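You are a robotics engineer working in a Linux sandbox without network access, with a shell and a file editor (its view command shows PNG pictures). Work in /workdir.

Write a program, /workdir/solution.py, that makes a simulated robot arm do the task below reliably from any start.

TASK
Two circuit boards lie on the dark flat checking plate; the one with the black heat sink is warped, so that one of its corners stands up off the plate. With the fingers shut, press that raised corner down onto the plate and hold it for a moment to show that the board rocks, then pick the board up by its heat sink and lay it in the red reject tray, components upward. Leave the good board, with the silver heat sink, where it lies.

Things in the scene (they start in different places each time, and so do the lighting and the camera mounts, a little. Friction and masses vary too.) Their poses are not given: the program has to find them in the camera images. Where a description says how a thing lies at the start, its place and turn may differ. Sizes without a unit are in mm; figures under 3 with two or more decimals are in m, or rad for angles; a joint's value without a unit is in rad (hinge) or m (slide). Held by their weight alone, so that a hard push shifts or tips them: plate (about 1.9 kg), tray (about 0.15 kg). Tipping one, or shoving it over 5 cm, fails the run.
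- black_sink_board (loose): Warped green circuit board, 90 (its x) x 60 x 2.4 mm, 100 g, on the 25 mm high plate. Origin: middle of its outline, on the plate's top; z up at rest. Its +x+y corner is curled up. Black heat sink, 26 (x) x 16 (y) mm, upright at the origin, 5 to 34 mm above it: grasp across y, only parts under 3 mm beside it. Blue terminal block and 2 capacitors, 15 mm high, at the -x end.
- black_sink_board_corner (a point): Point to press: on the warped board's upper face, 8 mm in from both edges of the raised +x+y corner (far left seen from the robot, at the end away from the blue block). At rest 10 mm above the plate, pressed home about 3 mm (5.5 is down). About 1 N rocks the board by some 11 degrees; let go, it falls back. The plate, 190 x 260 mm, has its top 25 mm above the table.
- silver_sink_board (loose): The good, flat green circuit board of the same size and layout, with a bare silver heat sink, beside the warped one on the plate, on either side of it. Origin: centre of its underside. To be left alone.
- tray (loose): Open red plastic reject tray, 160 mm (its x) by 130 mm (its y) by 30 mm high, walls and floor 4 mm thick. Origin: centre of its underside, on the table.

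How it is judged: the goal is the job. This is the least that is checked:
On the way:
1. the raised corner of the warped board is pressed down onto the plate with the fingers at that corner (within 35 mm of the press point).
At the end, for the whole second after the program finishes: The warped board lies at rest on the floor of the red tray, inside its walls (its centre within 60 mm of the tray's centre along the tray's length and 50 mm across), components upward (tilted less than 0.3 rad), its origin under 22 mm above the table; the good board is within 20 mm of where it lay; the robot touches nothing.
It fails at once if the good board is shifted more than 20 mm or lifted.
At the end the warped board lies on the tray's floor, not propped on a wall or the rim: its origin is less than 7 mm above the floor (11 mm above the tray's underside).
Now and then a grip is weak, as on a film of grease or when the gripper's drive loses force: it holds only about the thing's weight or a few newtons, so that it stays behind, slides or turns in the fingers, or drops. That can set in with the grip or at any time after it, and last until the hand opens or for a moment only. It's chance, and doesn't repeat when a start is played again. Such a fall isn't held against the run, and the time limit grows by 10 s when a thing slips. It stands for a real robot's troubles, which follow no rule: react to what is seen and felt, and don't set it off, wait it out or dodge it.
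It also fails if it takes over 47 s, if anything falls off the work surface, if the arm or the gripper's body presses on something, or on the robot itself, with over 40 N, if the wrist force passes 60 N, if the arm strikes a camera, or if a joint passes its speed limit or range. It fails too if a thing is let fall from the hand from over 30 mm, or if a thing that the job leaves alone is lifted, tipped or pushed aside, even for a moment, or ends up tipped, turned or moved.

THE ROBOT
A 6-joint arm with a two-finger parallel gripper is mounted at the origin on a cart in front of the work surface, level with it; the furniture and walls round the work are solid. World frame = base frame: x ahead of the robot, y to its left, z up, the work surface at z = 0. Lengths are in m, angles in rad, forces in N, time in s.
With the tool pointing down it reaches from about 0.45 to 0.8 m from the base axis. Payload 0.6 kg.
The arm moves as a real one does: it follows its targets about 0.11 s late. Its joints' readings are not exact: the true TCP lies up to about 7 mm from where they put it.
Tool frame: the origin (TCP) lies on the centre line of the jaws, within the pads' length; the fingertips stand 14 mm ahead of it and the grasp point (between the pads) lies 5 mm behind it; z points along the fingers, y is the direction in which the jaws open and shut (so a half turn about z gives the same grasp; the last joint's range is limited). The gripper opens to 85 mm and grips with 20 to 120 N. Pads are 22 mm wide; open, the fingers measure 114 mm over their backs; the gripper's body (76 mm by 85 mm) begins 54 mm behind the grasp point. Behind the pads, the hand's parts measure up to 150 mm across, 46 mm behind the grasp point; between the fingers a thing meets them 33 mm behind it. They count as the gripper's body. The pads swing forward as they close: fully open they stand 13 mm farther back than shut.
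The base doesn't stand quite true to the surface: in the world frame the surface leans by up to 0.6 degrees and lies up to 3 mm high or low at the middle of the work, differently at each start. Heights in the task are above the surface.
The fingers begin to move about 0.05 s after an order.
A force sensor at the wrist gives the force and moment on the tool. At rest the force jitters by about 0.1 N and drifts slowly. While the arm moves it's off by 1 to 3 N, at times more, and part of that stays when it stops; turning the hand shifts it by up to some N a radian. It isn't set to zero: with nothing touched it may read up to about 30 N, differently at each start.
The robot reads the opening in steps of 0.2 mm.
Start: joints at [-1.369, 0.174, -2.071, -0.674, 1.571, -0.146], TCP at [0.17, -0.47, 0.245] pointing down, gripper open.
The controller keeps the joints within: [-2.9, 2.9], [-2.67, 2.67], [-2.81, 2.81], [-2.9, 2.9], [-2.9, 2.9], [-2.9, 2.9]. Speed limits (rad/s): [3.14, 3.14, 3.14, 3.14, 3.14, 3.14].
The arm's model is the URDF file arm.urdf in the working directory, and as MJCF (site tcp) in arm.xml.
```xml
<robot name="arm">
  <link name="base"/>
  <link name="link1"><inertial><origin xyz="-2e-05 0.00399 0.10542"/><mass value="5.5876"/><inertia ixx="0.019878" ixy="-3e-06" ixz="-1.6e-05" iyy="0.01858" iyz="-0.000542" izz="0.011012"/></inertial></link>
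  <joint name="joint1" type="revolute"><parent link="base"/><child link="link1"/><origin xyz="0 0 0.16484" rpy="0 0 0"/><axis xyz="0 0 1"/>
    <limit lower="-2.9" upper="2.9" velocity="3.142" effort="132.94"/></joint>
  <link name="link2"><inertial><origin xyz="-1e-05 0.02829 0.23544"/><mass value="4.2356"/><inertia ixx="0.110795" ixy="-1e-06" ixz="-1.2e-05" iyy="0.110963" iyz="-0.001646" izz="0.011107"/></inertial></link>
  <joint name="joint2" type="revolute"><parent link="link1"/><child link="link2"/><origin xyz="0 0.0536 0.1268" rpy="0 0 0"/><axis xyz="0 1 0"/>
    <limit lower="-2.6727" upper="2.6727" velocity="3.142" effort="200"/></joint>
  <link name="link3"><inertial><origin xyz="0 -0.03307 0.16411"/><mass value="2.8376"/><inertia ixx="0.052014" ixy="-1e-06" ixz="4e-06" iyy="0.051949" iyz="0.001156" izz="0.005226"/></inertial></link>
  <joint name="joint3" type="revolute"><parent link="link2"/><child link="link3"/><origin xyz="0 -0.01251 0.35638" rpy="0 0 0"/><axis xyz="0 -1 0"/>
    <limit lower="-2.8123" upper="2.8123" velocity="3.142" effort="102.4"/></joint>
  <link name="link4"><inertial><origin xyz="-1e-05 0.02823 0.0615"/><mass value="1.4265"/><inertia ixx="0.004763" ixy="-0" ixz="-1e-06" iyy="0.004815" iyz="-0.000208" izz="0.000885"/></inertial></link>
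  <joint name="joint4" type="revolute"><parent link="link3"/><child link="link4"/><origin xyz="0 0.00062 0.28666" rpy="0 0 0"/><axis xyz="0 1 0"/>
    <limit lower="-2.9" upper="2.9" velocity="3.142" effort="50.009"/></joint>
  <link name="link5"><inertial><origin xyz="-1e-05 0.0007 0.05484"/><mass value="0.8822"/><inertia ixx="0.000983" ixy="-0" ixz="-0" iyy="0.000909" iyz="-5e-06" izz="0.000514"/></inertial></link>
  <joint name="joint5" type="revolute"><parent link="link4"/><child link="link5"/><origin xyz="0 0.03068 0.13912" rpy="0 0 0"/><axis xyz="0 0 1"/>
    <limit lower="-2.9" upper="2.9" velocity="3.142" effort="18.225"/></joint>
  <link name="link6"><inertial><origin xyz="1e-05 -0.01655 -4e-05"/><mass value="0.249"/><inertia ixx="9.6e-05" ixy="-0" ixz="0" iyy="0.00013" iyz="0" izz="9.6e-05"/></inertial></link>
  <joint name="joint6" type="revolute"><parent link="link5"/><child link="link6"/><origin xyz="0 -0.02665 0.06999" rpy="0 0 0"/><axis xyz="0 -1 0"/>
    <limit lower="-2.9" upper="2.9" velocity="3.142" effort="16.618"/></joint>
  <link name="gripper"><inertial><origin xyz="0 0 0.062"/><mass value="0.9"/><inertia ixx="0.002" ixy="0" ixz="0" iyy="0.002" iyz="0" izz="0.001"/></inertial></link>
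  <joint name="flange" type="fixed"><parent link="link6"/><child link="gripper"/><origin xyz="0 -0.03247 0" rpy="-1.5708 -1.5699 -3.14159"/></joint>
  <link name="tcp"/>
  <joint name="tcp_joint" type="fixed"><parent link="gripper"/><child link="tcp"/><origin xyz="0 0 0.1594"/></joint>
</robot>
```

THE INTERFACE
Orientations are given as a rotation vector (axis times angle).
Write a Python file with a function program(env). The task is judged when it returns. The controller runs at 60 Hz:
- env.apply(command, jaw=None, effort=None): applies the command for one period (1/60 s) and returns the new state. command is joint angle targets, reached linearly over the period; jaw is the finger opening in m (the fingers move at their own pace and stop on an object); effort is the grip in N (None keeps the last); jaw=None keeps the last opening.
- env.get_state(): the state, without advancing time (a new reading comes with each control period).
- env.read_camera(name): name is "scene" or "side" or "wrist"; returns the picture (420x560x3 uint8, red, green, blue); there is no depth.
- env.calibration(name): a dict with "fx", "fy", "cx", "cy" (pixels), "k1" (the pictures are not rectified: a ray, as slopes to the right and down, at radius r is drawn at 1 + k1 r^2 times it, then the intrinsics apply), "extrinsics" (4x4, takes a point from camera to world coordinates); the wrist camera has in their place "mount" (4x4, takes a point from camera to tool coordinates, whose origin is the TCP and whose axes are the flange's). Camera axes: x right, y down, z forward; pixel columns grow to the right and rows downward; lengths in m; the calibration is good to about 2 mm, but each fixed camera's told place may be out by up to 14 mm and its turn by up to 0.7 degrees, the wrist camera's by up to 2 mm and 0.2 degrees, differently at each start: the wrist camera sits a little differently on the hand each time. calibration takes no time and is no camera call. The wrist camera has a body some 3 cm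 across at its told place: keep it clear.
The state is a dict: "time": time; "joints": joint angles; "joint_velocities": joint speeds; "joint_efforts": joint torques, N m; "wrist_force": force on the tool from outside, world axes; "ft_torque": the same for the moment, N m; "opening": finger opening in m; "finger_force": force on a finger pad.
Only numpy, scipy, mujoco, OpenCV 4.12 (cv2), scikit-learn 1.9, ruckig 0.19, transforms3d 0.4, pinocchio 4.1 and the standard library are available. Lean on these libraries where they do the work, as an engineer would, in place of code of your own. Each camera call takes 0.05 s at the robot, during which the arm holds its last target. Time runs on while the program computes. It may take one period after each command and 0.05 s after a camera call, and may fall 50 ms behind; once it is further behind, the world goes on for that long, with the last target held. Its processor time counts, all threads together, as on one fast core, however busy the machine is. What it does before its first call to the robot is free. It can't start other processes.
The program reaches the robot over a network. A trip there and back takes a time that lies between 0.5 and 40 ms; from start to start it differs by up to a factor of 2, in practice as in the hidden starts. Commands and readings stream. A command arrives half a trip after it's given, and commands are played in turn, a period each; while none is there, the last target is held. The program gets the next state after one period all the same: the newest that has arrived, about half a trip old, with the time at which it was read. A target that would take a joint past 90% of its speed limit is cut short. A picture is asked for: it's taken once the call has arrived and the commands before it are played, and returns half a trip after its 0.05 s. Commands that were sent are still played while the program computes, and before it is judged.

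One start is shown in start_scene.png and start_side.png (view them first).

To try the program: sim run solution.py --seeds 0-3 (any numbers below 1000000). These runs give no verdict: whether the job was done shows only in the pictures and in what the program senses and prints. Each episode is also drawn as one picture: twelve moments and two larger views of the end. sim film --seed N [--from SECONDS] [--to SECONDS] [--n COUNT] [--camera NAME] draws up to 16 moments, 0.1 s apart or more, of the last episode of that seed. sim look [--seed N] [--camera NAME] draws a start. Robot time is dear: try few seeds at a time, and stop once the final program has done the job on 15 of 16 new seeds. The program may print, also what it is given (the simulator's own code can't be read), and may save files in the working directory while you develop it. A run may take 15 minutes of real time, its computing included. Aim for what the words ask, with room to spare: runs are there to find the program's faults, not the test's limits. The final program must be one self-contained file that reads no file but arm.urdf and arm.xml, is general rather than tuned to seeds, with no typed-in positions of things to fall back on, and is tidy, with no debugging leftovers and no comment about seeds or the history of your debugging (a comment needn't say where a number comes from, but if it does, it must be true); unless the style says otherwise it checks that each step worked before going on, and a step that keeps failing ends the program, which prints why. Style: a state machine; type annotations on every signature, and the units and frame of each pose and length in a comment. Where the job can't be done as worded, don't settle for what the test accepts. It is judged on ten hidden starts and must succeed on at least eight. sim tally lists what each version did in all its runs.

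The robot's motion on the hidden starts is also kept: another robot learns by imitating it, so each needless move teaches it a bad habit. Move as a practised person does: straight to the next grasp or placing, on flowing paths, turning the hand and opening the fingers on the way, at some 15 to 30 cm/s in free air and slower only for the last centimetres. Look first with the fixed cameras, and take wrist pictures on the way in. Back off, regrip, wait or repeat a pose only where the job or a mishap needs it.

View /workdir/start_scene.png

View /workdir/start_side.png

```bash
cd /workdir; ls -la; cat arm.xml; sim --help; sim run --help; nproc; python -V
```

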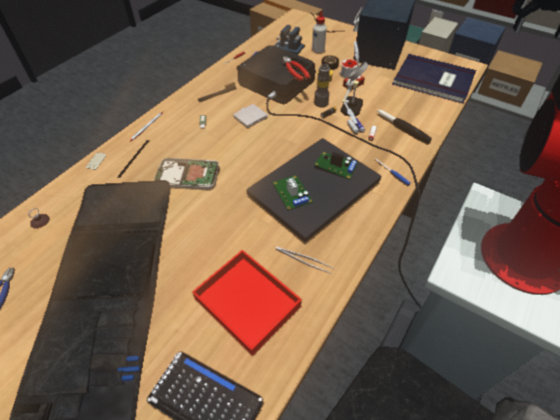

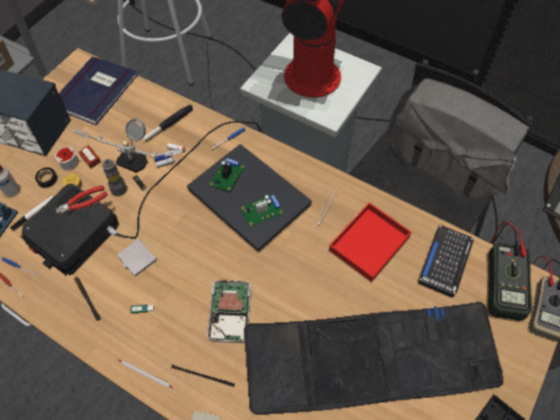

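```text
total 680
drwxr-xr-x  3 agent agent   4096 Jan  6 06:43 .
drwxr-xr-x 23 root  root    4096 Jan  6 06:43 ..
-rw-r--r--  1 agent agent   3061 Jan  1  1970 arm.urdf
-rw-r--r--  1 agent agent   2100 Jan  1  1970 arm.xml
drwxr-xr-x  2 agent agent   4096 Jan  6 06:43 pics
-rw-r--r--  1 agent agent 332262 Jan  1  1970 start_scene.png
-rw-r--r--  1 agent agent 339851 Jan  1  1970 start_side.png
<mujoco model="arm">
  <compiler angle="radian" eulerseq="XYZ"/>
  <worldbody>
    <body name="link1" pos="0 0 0.16484" euler="0 0 0">
      <joint name="joint1" axis="0 0 1" range="-2.9 2.9" armature="1.93"/>
      <inertial pos="-2e-05 0.00399 0.10542" mass="5.5876" fullinertia="0.019878 0.01858 0.011012 -3e-06 -1.6e-05 -0.000542"/>
      <body name="link2" pos="0 0.0536 0.1268" euler="0 0 0">
        <joint name="joint2" axis="0 1 0" range="-2.6727 2.6727" armature="3.21"/>
        <inertial pos="-1e-05 0.02829 0.23544" mass="4.2356" fullinertia="0.110795 0.110963 0.011107 -1e-06 -1.2e-05 -0.001646"/>
        <body name="link3" pos="0 -0.01251 0.35638" euler="0 0 0">
          <joint name="joint3" axis="0 -1 0" range="-2.8123 2.8123" armature="1.12"/>
          <inertial pos="0 -0.03307 0.16411" mass="2.8376" fullinertia="0.052014 0.051949 0.005226 -1e-06 4e-06 0.001156"/>
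          <body name="link4" pos="0 0.00062 0.28666" euler="0 0 0">
            <joint name="joint4" axis="0 1 0" range="-2.9 2.9" armature="0.336"/>
            <inertial pos="-1e-05 0.02823 0.0615" mass="1.4265" fullinertia="0.004763 0.004815 0.000885 -0 -1e-06 -0.000208"/>
            <body name="link5" pos="0 0.03068 0.13912" euler="0 0 0">
              <joint name="joint5" axis="0 0 1" range="-2.9 2.9" armature="0.106"/>
              <inertial pos="-1e-05 0.0007 0.05484" mass="0.8822" fullinertia="0.000983 0.000909 0.000514 -0 -0 -5e-06"/>
              <body name="link6" pos="0 -0.02665 0.06999" euler="0 0 0">
                <joint name="joint6" axis="0 -1 0" range="-2.9 2.9" armature="0.0956"/>
                <inertial pos="1e-05 -0.01655 -4e-05" mass="0.249" fullinertia="9.6e-05 0.00013 9.6e-05 -0 0 0"/>
                <body name="gripper" pos="0 -0.03247 0" euler="-1.5708 -1.5699 -3.14159">
                  <inertial pos="0 0 0.062" mass="0.9" diaginertia="0.002 0.002 0.001"/>
                  <site name="tcp" pos="0 0 0.1594"/>
                </body>
              </body>
            </body>
          </body>
        </body>
      </body>
    </body>
  </worldbody>
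</mujoco>usage: sim [-h] {run,look,film,tally} ...

positional arguments:
  {run,look,film,tally}

options:
  -h, --help            show this help message and exit
usage: sim run [-h] [--seeds SEEDS] [--film] program

positional arguments:
  program

options:
  -h, --help     show this help message and exit
  --seeds SEEDS
  --film
4
Python 3.13.15
```

```bash
cd /workdir; sim look --help; sim film --help; mkdir -p data; cat > grab.py <<'E'
import numpy as np, pickle, time, glob
def program(env):
    d={}
    for c in ("scene","side","wrist"):
        d[c]=env.read_camera(c); d['cal_'+c]=env.calibration(c)
    d['state']=env.get_state()
    print({k:v for k,v in d.items() if k[:3] in('cal','sta')})
    pickle.dump(d,open('/workdir/data/start_%d.pkl'%(time.time()*1000),'wb'))
E
sim run grab.py --seeds 0-1; ls data pics; time sim look --seed 2
```

```text
usage: sim look [-h] [--seed SEED] [--camera CAMERA]

options:
  -h, --help       show this help message and exit
  --seed SEED
  --camera CAMERA
usage: sim film [-h] [--seed SEED] [--from START] [--to STOP] [--n N]
                [--camera CAMERA]

options:
  -h, --help       show this help message and exit
  --seed SEED
  --from START
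  --to STOP
  --n N
  --camera CAMERA
seed 0: ran (1.56 s)
  peaks (forces smoothed over 0.04 s; joint_speed as a share of its limit): {'wrist_N': 0.45, 'joint_speed': 0.0}
  printed:
    {'cal_scene': {'fx': 402.60422921393985, 'fy': 402.60422921393985, 'cx': 276.90729191677127, 'cy': 207.35375731348205, 'k1': -0.01946470196125551, 'extrinsics': array([[-0.85234605, -0.38176114,  0.35744179,  0.15987876],
           [-0.52261606,  0.64719168, -0.55499134,  0.63970357],
           [-0.01945922, -0.6598495 , -0.75114577,  0.68238073],
           [ 0.        ,  0.        ,  0.        ,  1.        ]])}, 'cal_side': {'fx': 556.3863825733902, 'fy': 556.3863825733902, 'cx': 282.6913892992015, 'cy': 214.0731584125913, 'k1': -0.15675579054380084, 'extrinsics': array([[-0.52879993,  0.72655106, -0.43874161,  1.04538792],
           [ 0.84872839,  0.45603563, -0.26775291,  0.5337014 ],
           [ 0.00554564, -0.51396018, -0.85779612,  1.18431453],
           [ 0.        ,  0.        ,  0.        ,  1.        ]])}, 'cal_wrist': {'fx': 355.71245414331503, 'fy': 355.71245414331503, 'cx': 283.86484541910727, 'cy': 205.57503111971144, 'k1': 0.011456853834606982, 'mount': array([[ 3.94446933e-04, -9.59648238e-01, -2.81202957e-01,
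             7.22782021e-02],
           [ 9.99999755e-01,  2.15904448e-04,  6.65905208e-04,
            -1.59779229e-02],
           [-5.78321791e-04, -2.81203150e-01,  9.59648088e-01,
            -1.28890537e-01],
           [ 0.00000000e+00,  0.00000000e+00,  0.00000000e+00,
             1.00000000e+00]])}, 'state': {'time': 0.2417, 'joints': array([-1.36928171,  0.1796278 , -2.08020802, -0.66831348,  1.57078678,
           -0.14620204]), 'joint_velocities': array([ 0.00075466,  0.00534808, -0.00711005,  0.0039604 , -0.00059326,
            0.00145194]), 'joint_efforts': array([-4.21552395e-02, -2.20126862e+01,  1.58362580e+01, -4.71961234e+00,
           -9.15053326e-03,  2.90110645e-02]), 'wrist_force': array([  3.97900354,   8.13524937, -13.72073615]), 'ft_torque': array([0.25325981, 0.00032168, 0.06371305]), 'finger_force': 0.0, 'opening': 0.08541}}
seed 1: ran (1.55 s)
  peaks (forces smoothed over 0.04 s; joint_speed as a share of its limit): {'wrist_N': 0.06, 'joint_speed': 0.0}
  printed:
    {'cal_scene': {'fx': 402.60422921393985, 'fy': 402.60422921393985, 'cx': 276.90729191677127, 'cy': 207.35375731348205, 'k1': -0.01946470196125551, 'extrinsics': array([[-8.13019020e-01, -4.36377322e-01,  3.85454156e-01,
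             1.84965763e-01],
           [-5.82237115e-01,  6.09200450e-01, -5.38400180e-01,
             6.64584617e-01],
           [ 1.26783685e-04, -6.62155302e-01, -7.49366626e-01,
             6.74274917e-01],
           [ 0.00000000e+00,  0.00000000e+00,  0.00000000e+00,
             1.00000000e+00]])}, 'cal_side': {'fx': 556.3863825733902, 'fy': 556.3863825733902, 'cx': 282.6913892992015, 'cy': 214.0731584125913, 'k1': -0.15675579054380084, 'extrinsics': array([[-5.26893055e-01,  7.25156713e-01, -4.43318678e-01,
             1.07294176e+00],
           [ 8.49931141e-01,  4.49005004e-01, -2.75701946e-01,
             5.45107376e-01],
           [-8.74812019e-04, -5.22055790e-01, -8.52910890e-01,
             1.19883147e+00],
           [ 0.00000000e+00,  0.00000000e+00,  0.00000000e+00,
             1.00000000e+00]])}, 'cal_wrist': {'fx': 355.71245414331503, 'fy': 355.71245414331503, 'cx': 283.86484541910727, 'cy': 205.57503111971144, 'k1': 0.011456853834606982, 'mount': array([[ 3.94446933e-04, -9.59648238e-01, -2.81202957e-01,
             7.22781188e-02],
           [ 9.99999755e-01,  2.15904448e-04,  6.65905208e-04,
            -1.59772816e-02],
           [-5.78321791e-04, -2.81203150e-01,  9.59648088e-01,
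            -1.28890027e-01],
           [ 0.00000000e+00,  0.00000000e+00,  0.00000000e+00,
             1.00000000e+00]])}, 'state': {'time': 0.2333, 'joints': array([-1.36937175,  0.17372682, -2.0800435 , -0.66856292,  1.57076424,
           -0.1461997 ]), 'joint_velocities': array([ 2.90533840e-04, -5.86072507e-04,  3.04876902e-05,  3.46421097e-05,
           -5.90190992e-05, -8.08551761e-04]), 'joint_efforts': array([ 1.82852304e-01, -2.44329553e+01,  1.56812838e+01, -4.64300626e+00,
            4.74529863e-02,  3.34325038e-03]), 'wrist_force': array([ 1.26684883, -7.75996983, -3.44543146]), 'ft_torque': array([ 0.00624962, -0.0051915 ,  0.01154147]), 'finger_force': 0.0, 'opening': 0.08541}}
2 run
data:
start_1799217813189.pkl
start_1799217813198.pkl

pics:
picture: /workdir/pics/look_1.png

real	0m2.488s
user	0m0.021s
sys	0m0.004s
```

```bash
cd /workdir; rm data/*; sed -i '/print(/d' grab.py; sed -i "s#time.time()\*1000)#int(abs(d['cal_scene']['extrinsics'][0,3])*1e6))#" grab.py; sim run grab.py --seeds 0-23 | tail -5; ls data; cat > mont.py <<'E'
import pickle,glob,cv2,numpy as np
fs=sorted(glob.glob('data/start*'))
for cam in('scene','side'):
  for k in range(2):
    ims=[pickle.load(open(f,'rb'))[cam] for f in fs[k*12:k*12+12]]
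    m=np.vstack([np.hstack(ims[i*3:i*3+3]) for i in range(4)])
    cv2.imwrite(f'pics/m_{cam}{k}.png',m[...,::-1])
E
python mont.py
```

View /workdir/pics/m_side0.png

View /workdir/pics/m_scene0.png

```text
seed 22: ran (1.54 s)
  peaks (forces smoothed over 0.04 s; joint_speed as a share of its limit): {'wrist_N': 0.05, 'joint_speed': 0.0}
seed 23: ran (1.57 s)
  peaks (forces smoothed over 0.04 s; joint_speed as a share of its limit): {'wrist_N': 0.05, 'joint_speed': 0.0}
24 run
start_137325.pkl
start_138880.pkl
start_140543.pkl
start_142929.pkl
start_143172.pkl
start_148778.pkl
start_151089.pkl
start_151335.pkl
start_151901.pkl
start_155928.pkl
start_157936.pkl
start_158647.pkl
start_159751.pkl
start_159878.pkl
start_159970.pkl
start_160258.pkl
start_161420.pkl
start_164313.pkl
start_170090.pkl
start_170367.pkl
start_170604.pkl
start_174459.pkl
start_184395.pkl
start_184965.pkl
```

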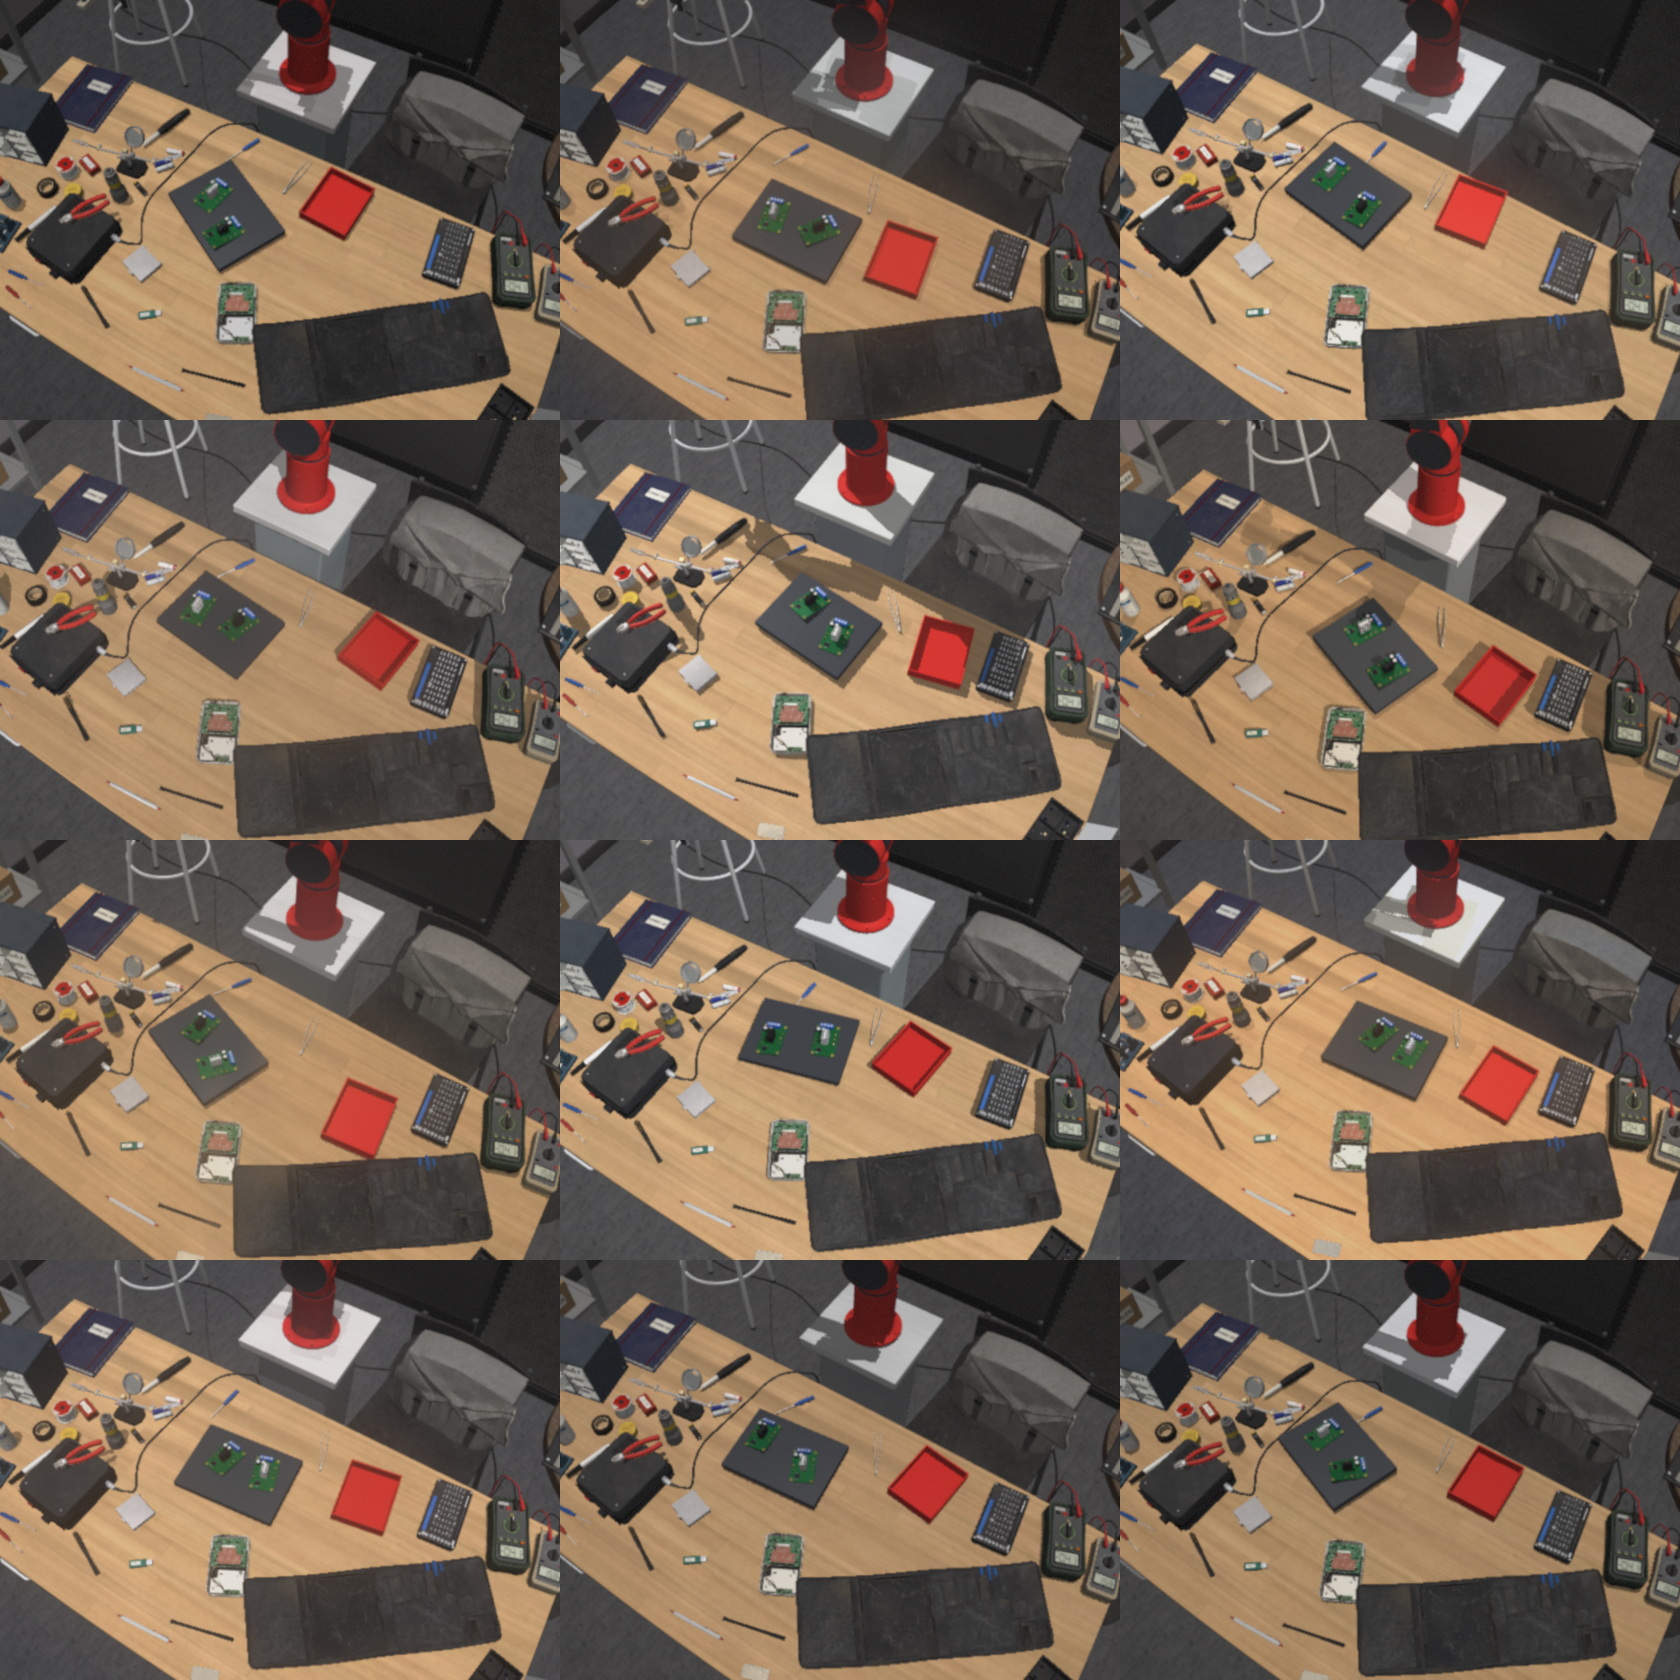

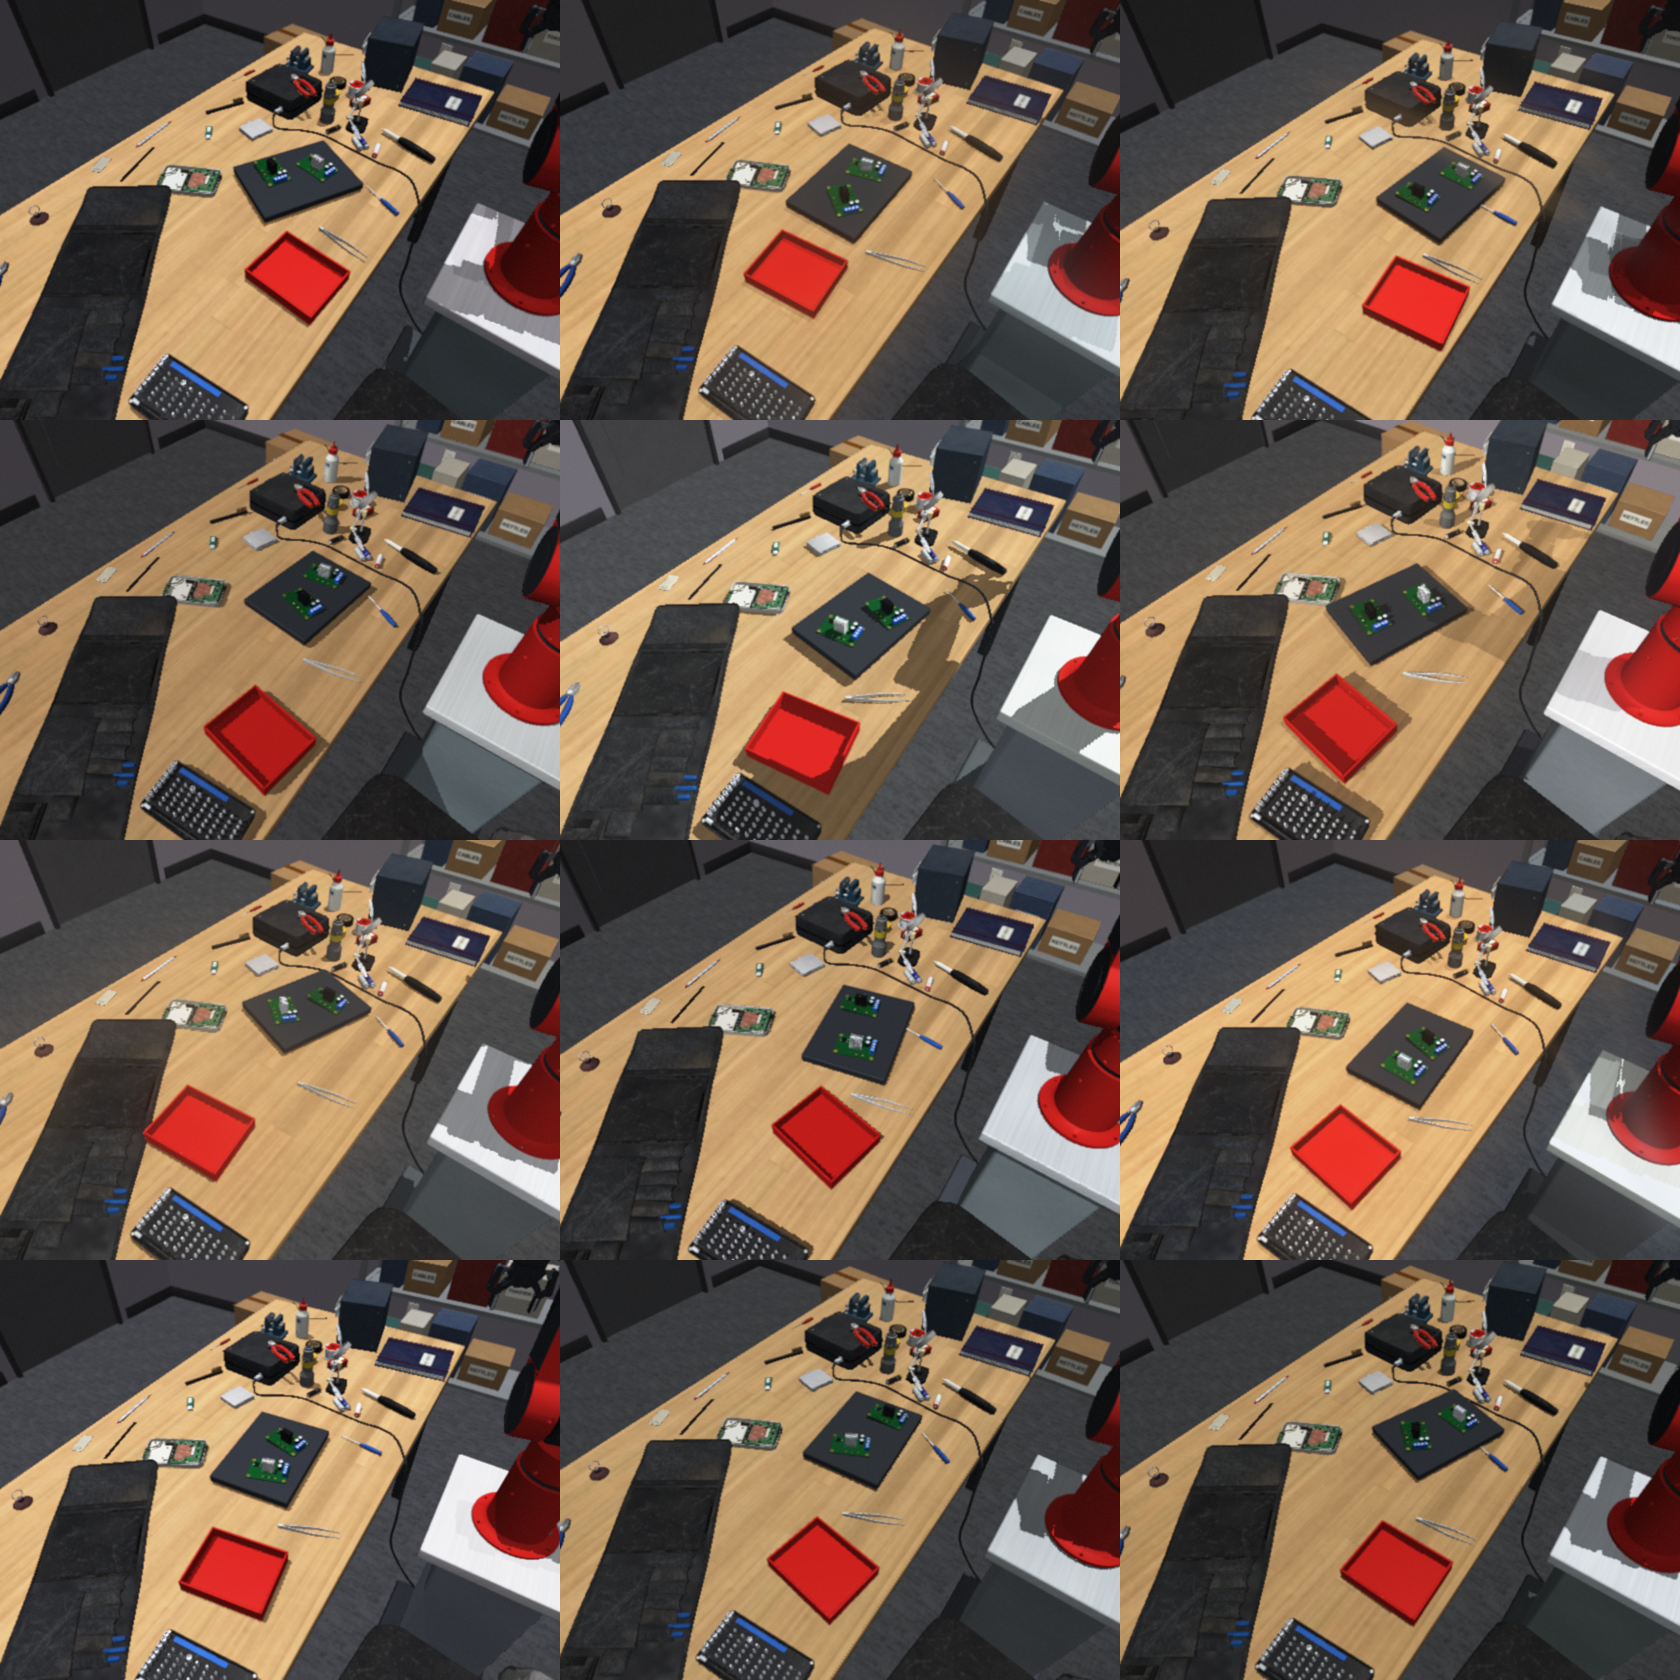

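```bash
cd /workdir; cat > rect.py <<'E'
import pickle,glob,cv2,numpy as np
fs=sorted(glob.glob('data/start*'))
def proj(cal,T,P):
    p=(P-T[:3,3])@T[:3,:3]; s=p[...,:2]/p[...,2:]
    s=s*(1+cal['k1']*(s**2).sum(-1,keepdims=True))
    return s*[cal['fx'],cal['fy']]+[cal['cx'],cal['cy']]
def top(im,cal,T,z,x0,x1,y0,y1,res):
    X,Y=np.meshgrid(np.arange(x1,x0,-res),np.arange(y1,y0,-res),indexing='ij')
    uv=proj(cal,T,np.stack([X,Y,X*0+z],-1)).astype('f4')
    return cv2.remap(im,uv[...,0],uv[...,1],cv2.INTER_CUBIC)
if __name__=='__main__':
    d=pickle.load(open(fs[0],'rb'))
    a=np.vstack([top(d[c],d['cal_'+c],d['cal_'+c]['extrinsics'],0,0.2,1.0,-0.8,0.7,.001) for c in('side','scene')])
    cv2.imwrite('pics/t.png',a[...,::-1])
    ims=[]
    for f in fs[:12]:
        d=pickle.load(open(f,'rb'))
        ims.append(np.hstack([top(d[c],d['cal_'+c],d['cal_'+c]['extrinsics'],0.028,0.42,.72,-0.2,0.12,.001) for c in('side','scene')]))
    cv2.imwrite('pics/t2.png',np.vstack([np.hstack(ims[i*3:i*3+3]) for i in range(4)])[...,::-1])
    cv2.imwrite('pics/w.png',d['wrist'][...,::-1])
E
python rect.py
```

View /workdir/pics/t.png

View /workdir/pics/t2.png

View /workdir/pics/w.png

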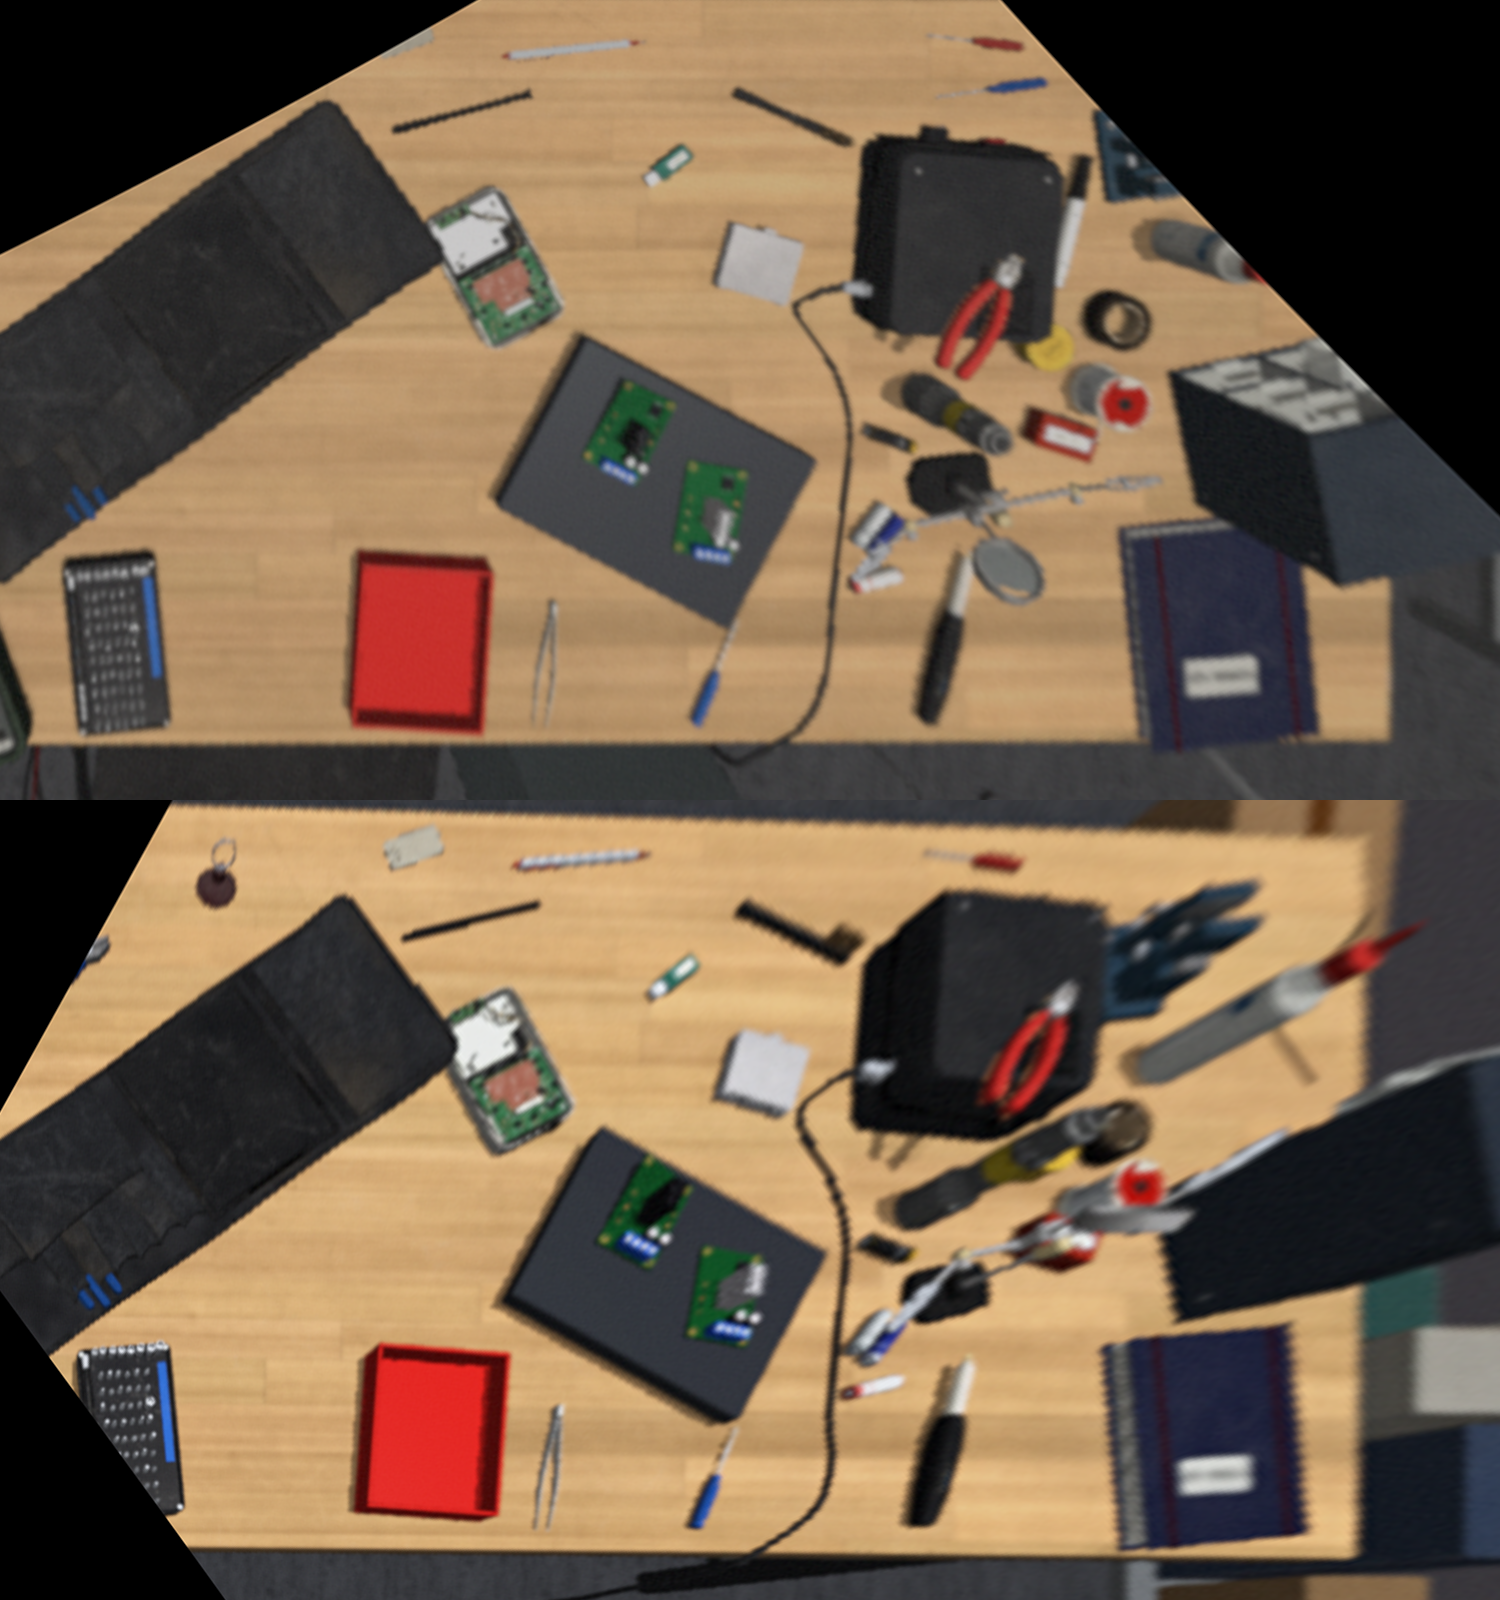

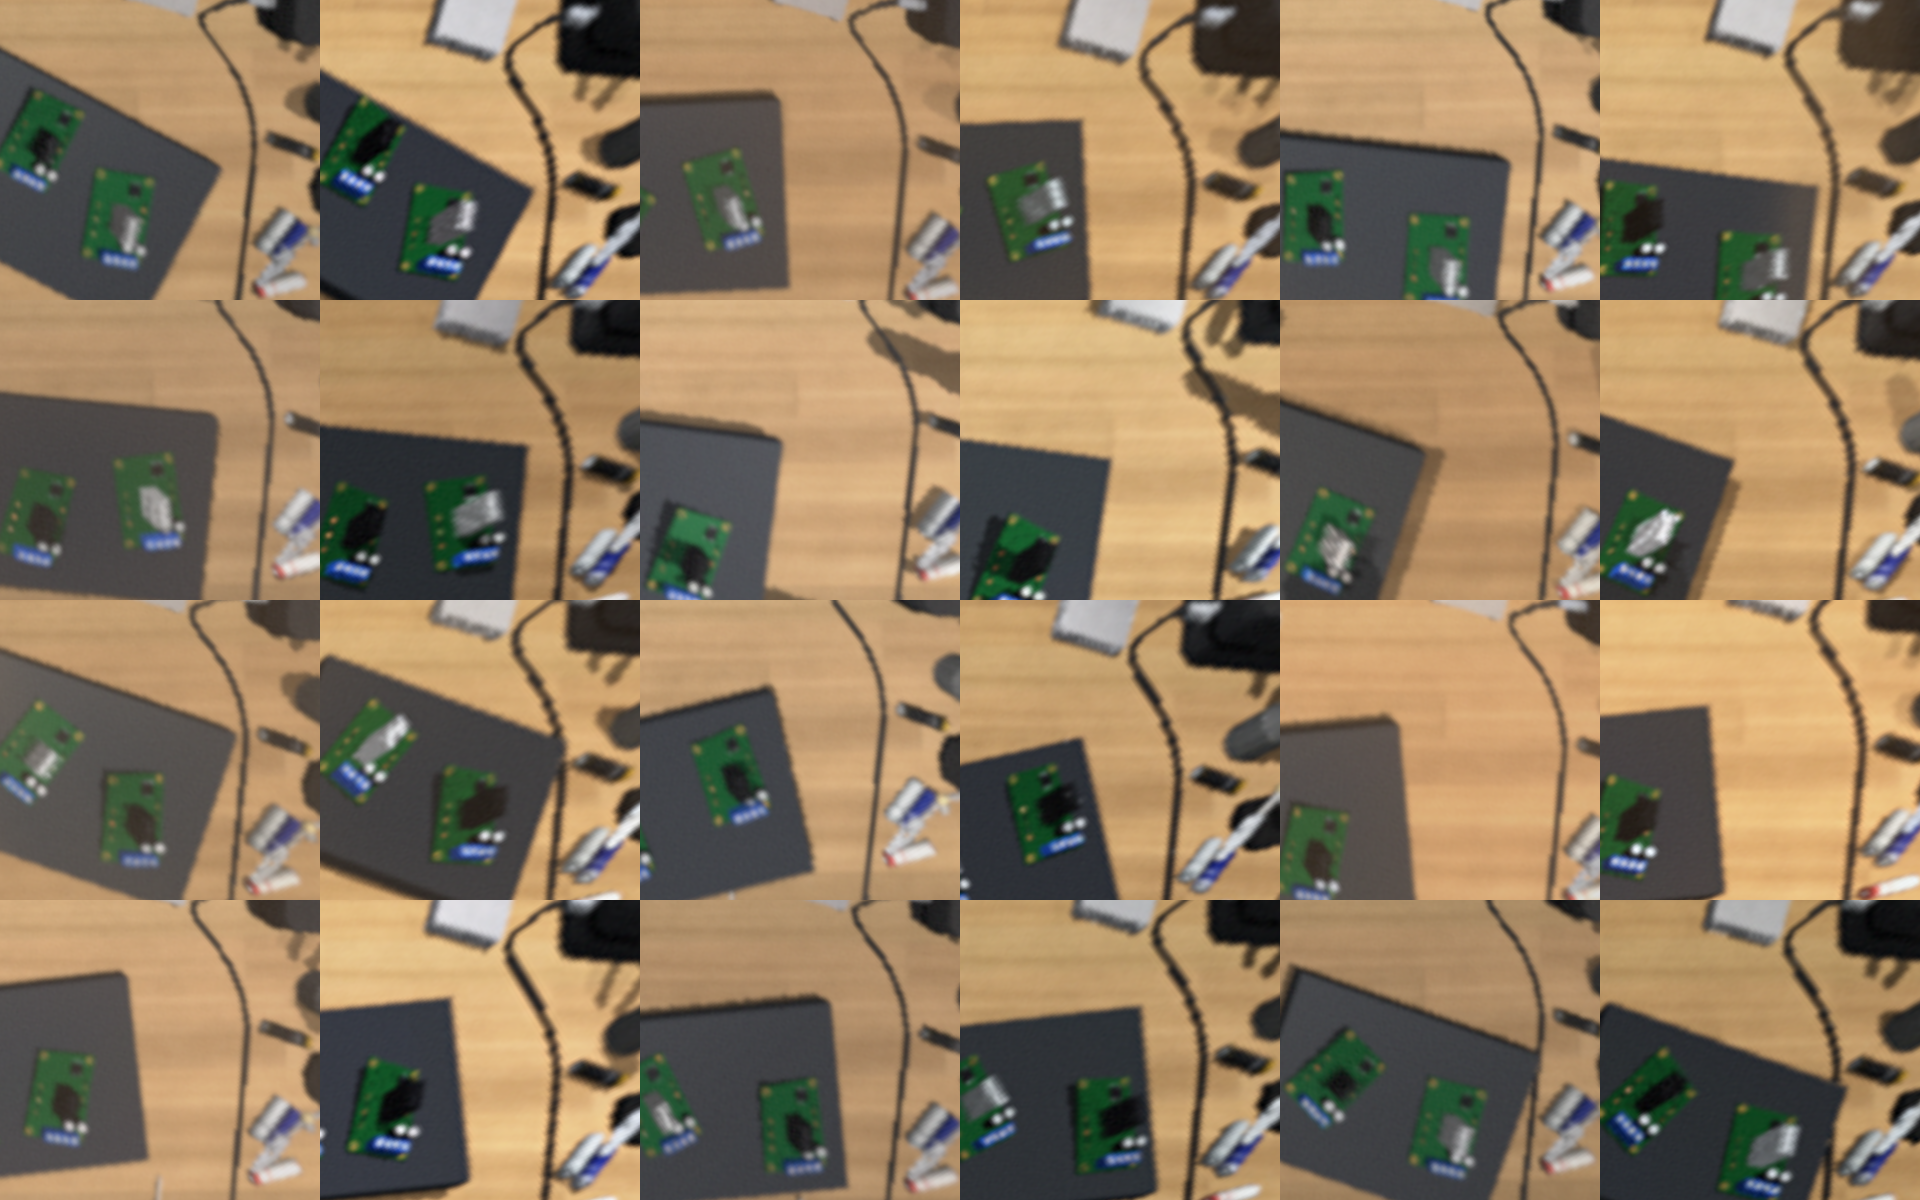

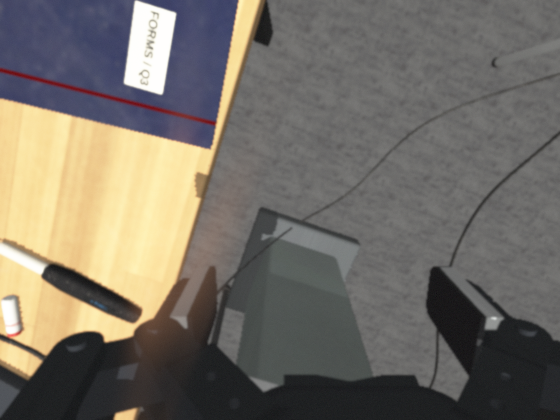

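```bash
cd /workdir; cat > c1.py <<'E'
from rect import *
import time
def boards(d,cam):
    cal=d['cal_'+cam]
    t=top(d[cam],cal,cal['extrinsics'],0.028,0.25,.9,-0.5,0.7,.002).astype('f4')
    r,g,b=t[...,0],t[...,1],t[...,2]
    m=((g-np.maximum(r,b))>0.15*g+3).astype('u1')
    bl=((b-np.maximum(r,g))>0.25*b+5).astype('u1')
    mm=cv2.morphologyEx(m|bl,cv2.MORPH_CLOSE,np.ones((3,3)))
    n,l,s,c=cv2.connectedComponentsWithStats(mm)
    out=[]
    for i in range(1,n):
        k=l==i
        if (k&(m>0)).sum()<200: continue
        R=cv2.minAreaRect(np.argwhere(k).astype('f4'))
        out.append((round(.9-R[0][0]*.002,3),round(.7-R[0][1]*.002,3),np.round(np.array(R[1])*2).tolist(),int((k&(m>0)).sum()),int((k&(bl>0)).sum())))
    return out
for f in fs:
    d=pickle.load(open(f,'rb'))
    print(f[-10:],boards(d,'side'));print('          ',boards(d,'scene'))
import pinocchio as pin
m=pin.buildModelFromUrdf('arm.urdf');da=m.createData();pin.framesForwardKinematics(m,da,d['state']['joints']);print(da.oMf[m.getFrameId('tcp')])
E
python c1.py
```

```text
137325.pkl [(0.714, 0.199, [71.0, 77.0], 541, 0), (0.581, 0.082, [60.0, 89.0], 868, 41), (0.503, 0.002, [62.0, 91.0], 869, 51)]
           [(0.68, 0.201, [68.0, 75.0], 540, 0), (0.569, 0.079, [60.0, 97.0], 754, 156), (0.489, 0.005, [60.0, 91.0], 695, 139)]
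138880.pkl [(0.521, 0.038, [90.0, 60.0], 770, 25), (0.502, 0.153, [59.0, 89.0], 741, 29)]
           [(0.675, 0.209, [64.0, 69.0], 364, 0), (0.509, 0.054, [89.0, 61.0], 754, 62), (0.493, 0.164, [60.0, 96.0], 746, 114)]
140543.pkl [(0.718, 0.195, [69.0, 78.0], 508, 0), (0.503, 0.087, [58.0, 94.0], 895, 66), (0.46, -0.036, [62.0, 92.0], 863, 60)]
           [(0.684, 0.205, [67.0, 72.0], 360, 0), (0.491, 0.093, [62.0, 94.0], 750, 114), (0.443, -0.026, [60.0, 90.0], 722, 95)]
142929.pkl [(0.519, -0.028, [93.0, 60.0], 702, 69), (0.505, 0.084, [58.0, 91.0], 665, 60)]
           [(0.687, 0.199, [67.0, 76.0], 513, 0), (0.497, -0.021, [91.0, 67.0], 776, 145), (0.484, 0.09, [62.0, 98.0], 725, 174)]
143172.pkl [(0.73, 0.183, [69.0, 76.0], 477, 0), (0.515, 0.176, [92.0, 61.0], 812, 60), (0.465, 0.072, [61.0, 92.0], 839, 57)]
           [(0.703, 0.18, [70.0, 80.0], 571, 0), (0.502, 0.172, [95.0, 63.0], 779, 128), (0.451, 0.064, [61.0, 102.0], 801, 143)]
148778.pkl [(0.712, 0.183, [68.0, 77.0], 448, 0), (0.543, 0.185, [63.0, 91.0], 859, 47), (0.481, 0.07, [64.0, 92.0], 797, 53)]
           [(0.674, 0.202, [94.0, 49.0], 360, 0), (0.544, 0.193, [62.0, 100.0], 821, 141), (0.479, 0.084, [60.0, 94.0], 627, 137)]
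151089.pkl [(0.568, 0.086, [59.0, 88.0], 658, 3), (0.503, -0.012, [57.0, 88.0], 657, 29)]
           [(0.569, 0.074, [62.0, 92.0], 480, 125), (0.504, -0.026, [60.0, 97.0], 696, 117)]
151335.pkl [(0.739, 0.207, [65.0, 76.0], 453, 0), (0.545, 0.031, [89.0, 59.0], 842, 65), (0.482, 0.147, [93.0, 60.0], 817, 60)]
           [(0.684, 0.217, [69.0, 73.0], 515, 0), (0.507, 0.038, [92.0, 62.0], 796, 100), (0.446, 0.154, [89.0, 62.0], 765, 102)]
151901.pkl [(0.468, 0.182, [60.0, 92.0], 828, 22), (0.468, 0.089, [59.0, 89.0], 749, 17)]
           [(0.698, 0.181, [35.0, 67.0], 264, 0), (0.492, 0.097, [61.0, 98.0], 762, 92), (0.489, 0.191, [62.0, 94.0], 772, 87)]
155928.pkl [(0.698, 0.2, [30.0, 68.0], 212, 0), (0.525, 0.061, [60.0, 88.0], 788, 33), (0.511, 0.165, [91.0, 60.0], 835, 31)]
           [(0.689, 0.208, [70.0, 77.0], 556, 0), (0.51, 0.054, [62.0, 99.0], 779, 130), (0.496, 0.161, [91.0, 64.0], 813, 92)]
157936.pkl [(0.722, 0.19, [67.0, 77.0], 461, 0), (0.515, 0.105, [89.0, 60.0], 872, 42), (0.496, -0.031, [90.0, 60.0], 882, 46)]
           [(0.701, 0.203, [69.0, 78.0], 561, 0), (0.513, 0.112, [91.0, 65.0], 890, 73), (0.495, -0.025, [96.0, 63.0], 880, 85)]
158647.pkl [(0.733, 0.193, [69.0, 77.0], 476, 0), (0.543, 0.066, [58.0, 91.0], 857, 27), (0.494, -0.047, [61.0, 88.0], 797, 34)]
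           [(0.69, 0.209, [69.0, 77.0], 570, 0), (0.52, 0.073, [61.0, 100.0], 613, 133), (0.516, 0.048, [21.0, 54.0], 215, 0), (0.467, -0.036, [62.0, 92.0], 725, 116)]
159751.pkl [(0.73, 0.18, [70.0, 78.0], 528, 0), (0.557, 0.093, [91.0, 61.0], 909, 44), (0.527, 0.215, [89.0, 63.0], 922, 45)]
           [(0.692, 0.213, [68.0, 77.0], 577, 0), (0.54, 0.121, [92.0, 63.0], 853, 97), (0.513, 0.24, [91.0, 61.0], 817, 98)]
159878.pkl [(0.712, 0.2, [68.0, 76.0], 446, 0), (0.491, 0.094, [60.0, 94.0], 858, 64), (0.449, 0.195, [61.0, 93.0], 828, 57)]
           [(0.673, 0.198, [91.0, 46.0], 304, 0), (0.49, 0.081, [62.0, 92.0], 724, 109), (0.448, 0.183, [62.0, 92.0], 733, 118)]
159970.pkl [(0.73, 0.186, [69.0, 77.0], 488, 0), (0.584, 0.105, [89.0, 60.0], 831, 42), (0.541, 0.193, [88.0, 59.0], 854, 41)]
           [(0.696, 0.212, [67.0, 75.0], 431, 0), (0.569, 0.127, [91.0, 63.0], 740, 87), (0.527, 0.213, [58.0, 94.0], 718, 111)]
160258.pkl [(0.708, 0.194, [70.0, 77.0], 503, 0), (0.546, 0.072, [94.0, 61.0], 887, 53), (0.487, -0.015, [62.0, 91.0], 817, 38)]
           [(0.709, 0.188, [71.0, 80.0], 603, 0), (0.568, 0.058, [97.0, 63.0], 861, 104), (0.505, -0.03, [64.0, 95.0], 709, 139)]
161420.pkl [(0.717, 0.204, [68.0, 77.0], 454, 0), (0.571, 0.071, [60.0, 92.0], 868, 52), (0.549, -0.048, [61.0, 91.0], 779, 43)]
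           [(0.696, 0.198, [69.0, 77.0], 505, 0), (0.567, 0.062, [59.0, 98.0], 700, 124), (0.54, -0.053, [58.0, 92.0], 545, 150)]
164313.pkl [(0.707, 0.188, [70.0, 77.0], 474, 0), (0.56, 0.113, [91.0, 59.0], 879, 44), (0.54, -0.004, [92.0, 60.0], 826, 53)]
           [(0.694, 0.196, [71.0, 77.0], 562, 0), (0.57, 0.113, [62.0, 96.0], 791, 116), (0.549, -0.003, [92.0, 68.0], 780, 127)]
170090.pkl [(0.716, 0.191, [69.0, 78.0], 504, 0), (0.469, 0.036, [92.0, 61.0], 921, 54), (0.453, -0.058, [60.0, 90.0], 853, 42)]
           [(0.472, 0.036, [93.0, 64.0], 839, 76), (0.454, -0.058, [68.0, 92.0], 823, 115)]
170367.pkl [(0.71, 0.179, [67.0, 74.0], 374, 0), (0.464, 0.097, [60.0, 91.0], 875, 43), (0.455, -0.017, [63.0, 92.0], 812, 37)]
           [(0.712, 0.205, [71.0, 77.0], 559, 0), (0.488, 0.115, [61.0, 100.0], 800, 130), (0.476, 0.003, [63.0, 94.0], 721, 147)]
170604.pkl [(0.719, 0.192, [69.0, 77.0], 504, 0), (0.573, -0.012, [60.0, 92.0], 868, 43), (0.565, 0.096, [60.0, 90.0], 918, 45)]
           [(0.707, 0.199, [69.0, 78.0], 590, 0), (0.582, -0.015, [63.0, 98.0], 834, 140), (0.571, 0.095, [92.0, 64.0], 813, 124)]
174459.pkl [(0.484, -0.0, [60.0, 90.0], 763, 34), (0.455, 0.122, [60.0, 90.0], 862, 38)]
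           [(0.683, 0.204, [95.0, 50.0], 340, 0), (0.486, -0.005, [61.0, 99.0], 754, 134), (0.456, 0.122, [64.0, 92.0], 792, 95)]
184395.pkl [(0.709, 0.212, [92.0, 49.0], 320, 0), (0.543, 0.203, [96.0, 60.0], 866, 75), (0.517, 0.069, [95.0, 60.0], 899, 71)]
           [(0.716, 0.201, [70.0, 77.0], 554, 0), (0.552, 0.192, [92.0, 65.0], 796, 95), (0.528, 0.057, [92.0, 66.0], 812, 70)]
184965.pkl [(0.718, 0.189, [69.0, 76.0], 463, 0), (0.508, -0.015, [92.0, 62.0], 886, 54), (0.496, 0.077, [91.0, 61.0], 896, 61)]
           [(0.698, 0.207, [69.0, 76.0], 566, 0), (0.513, -0.0, [90.0, 65.0], 848, 86), (0.501, 0.088, [60.0, 94.0], 798, 97)]
  R =
   0.339802   -0.940493 -0.00291545
  -0.940389   -0.339808   0.0141125
 -0.0142634 -0.00205378   -0.999896
  p =  0.168932 -0.465517  0.240233
```

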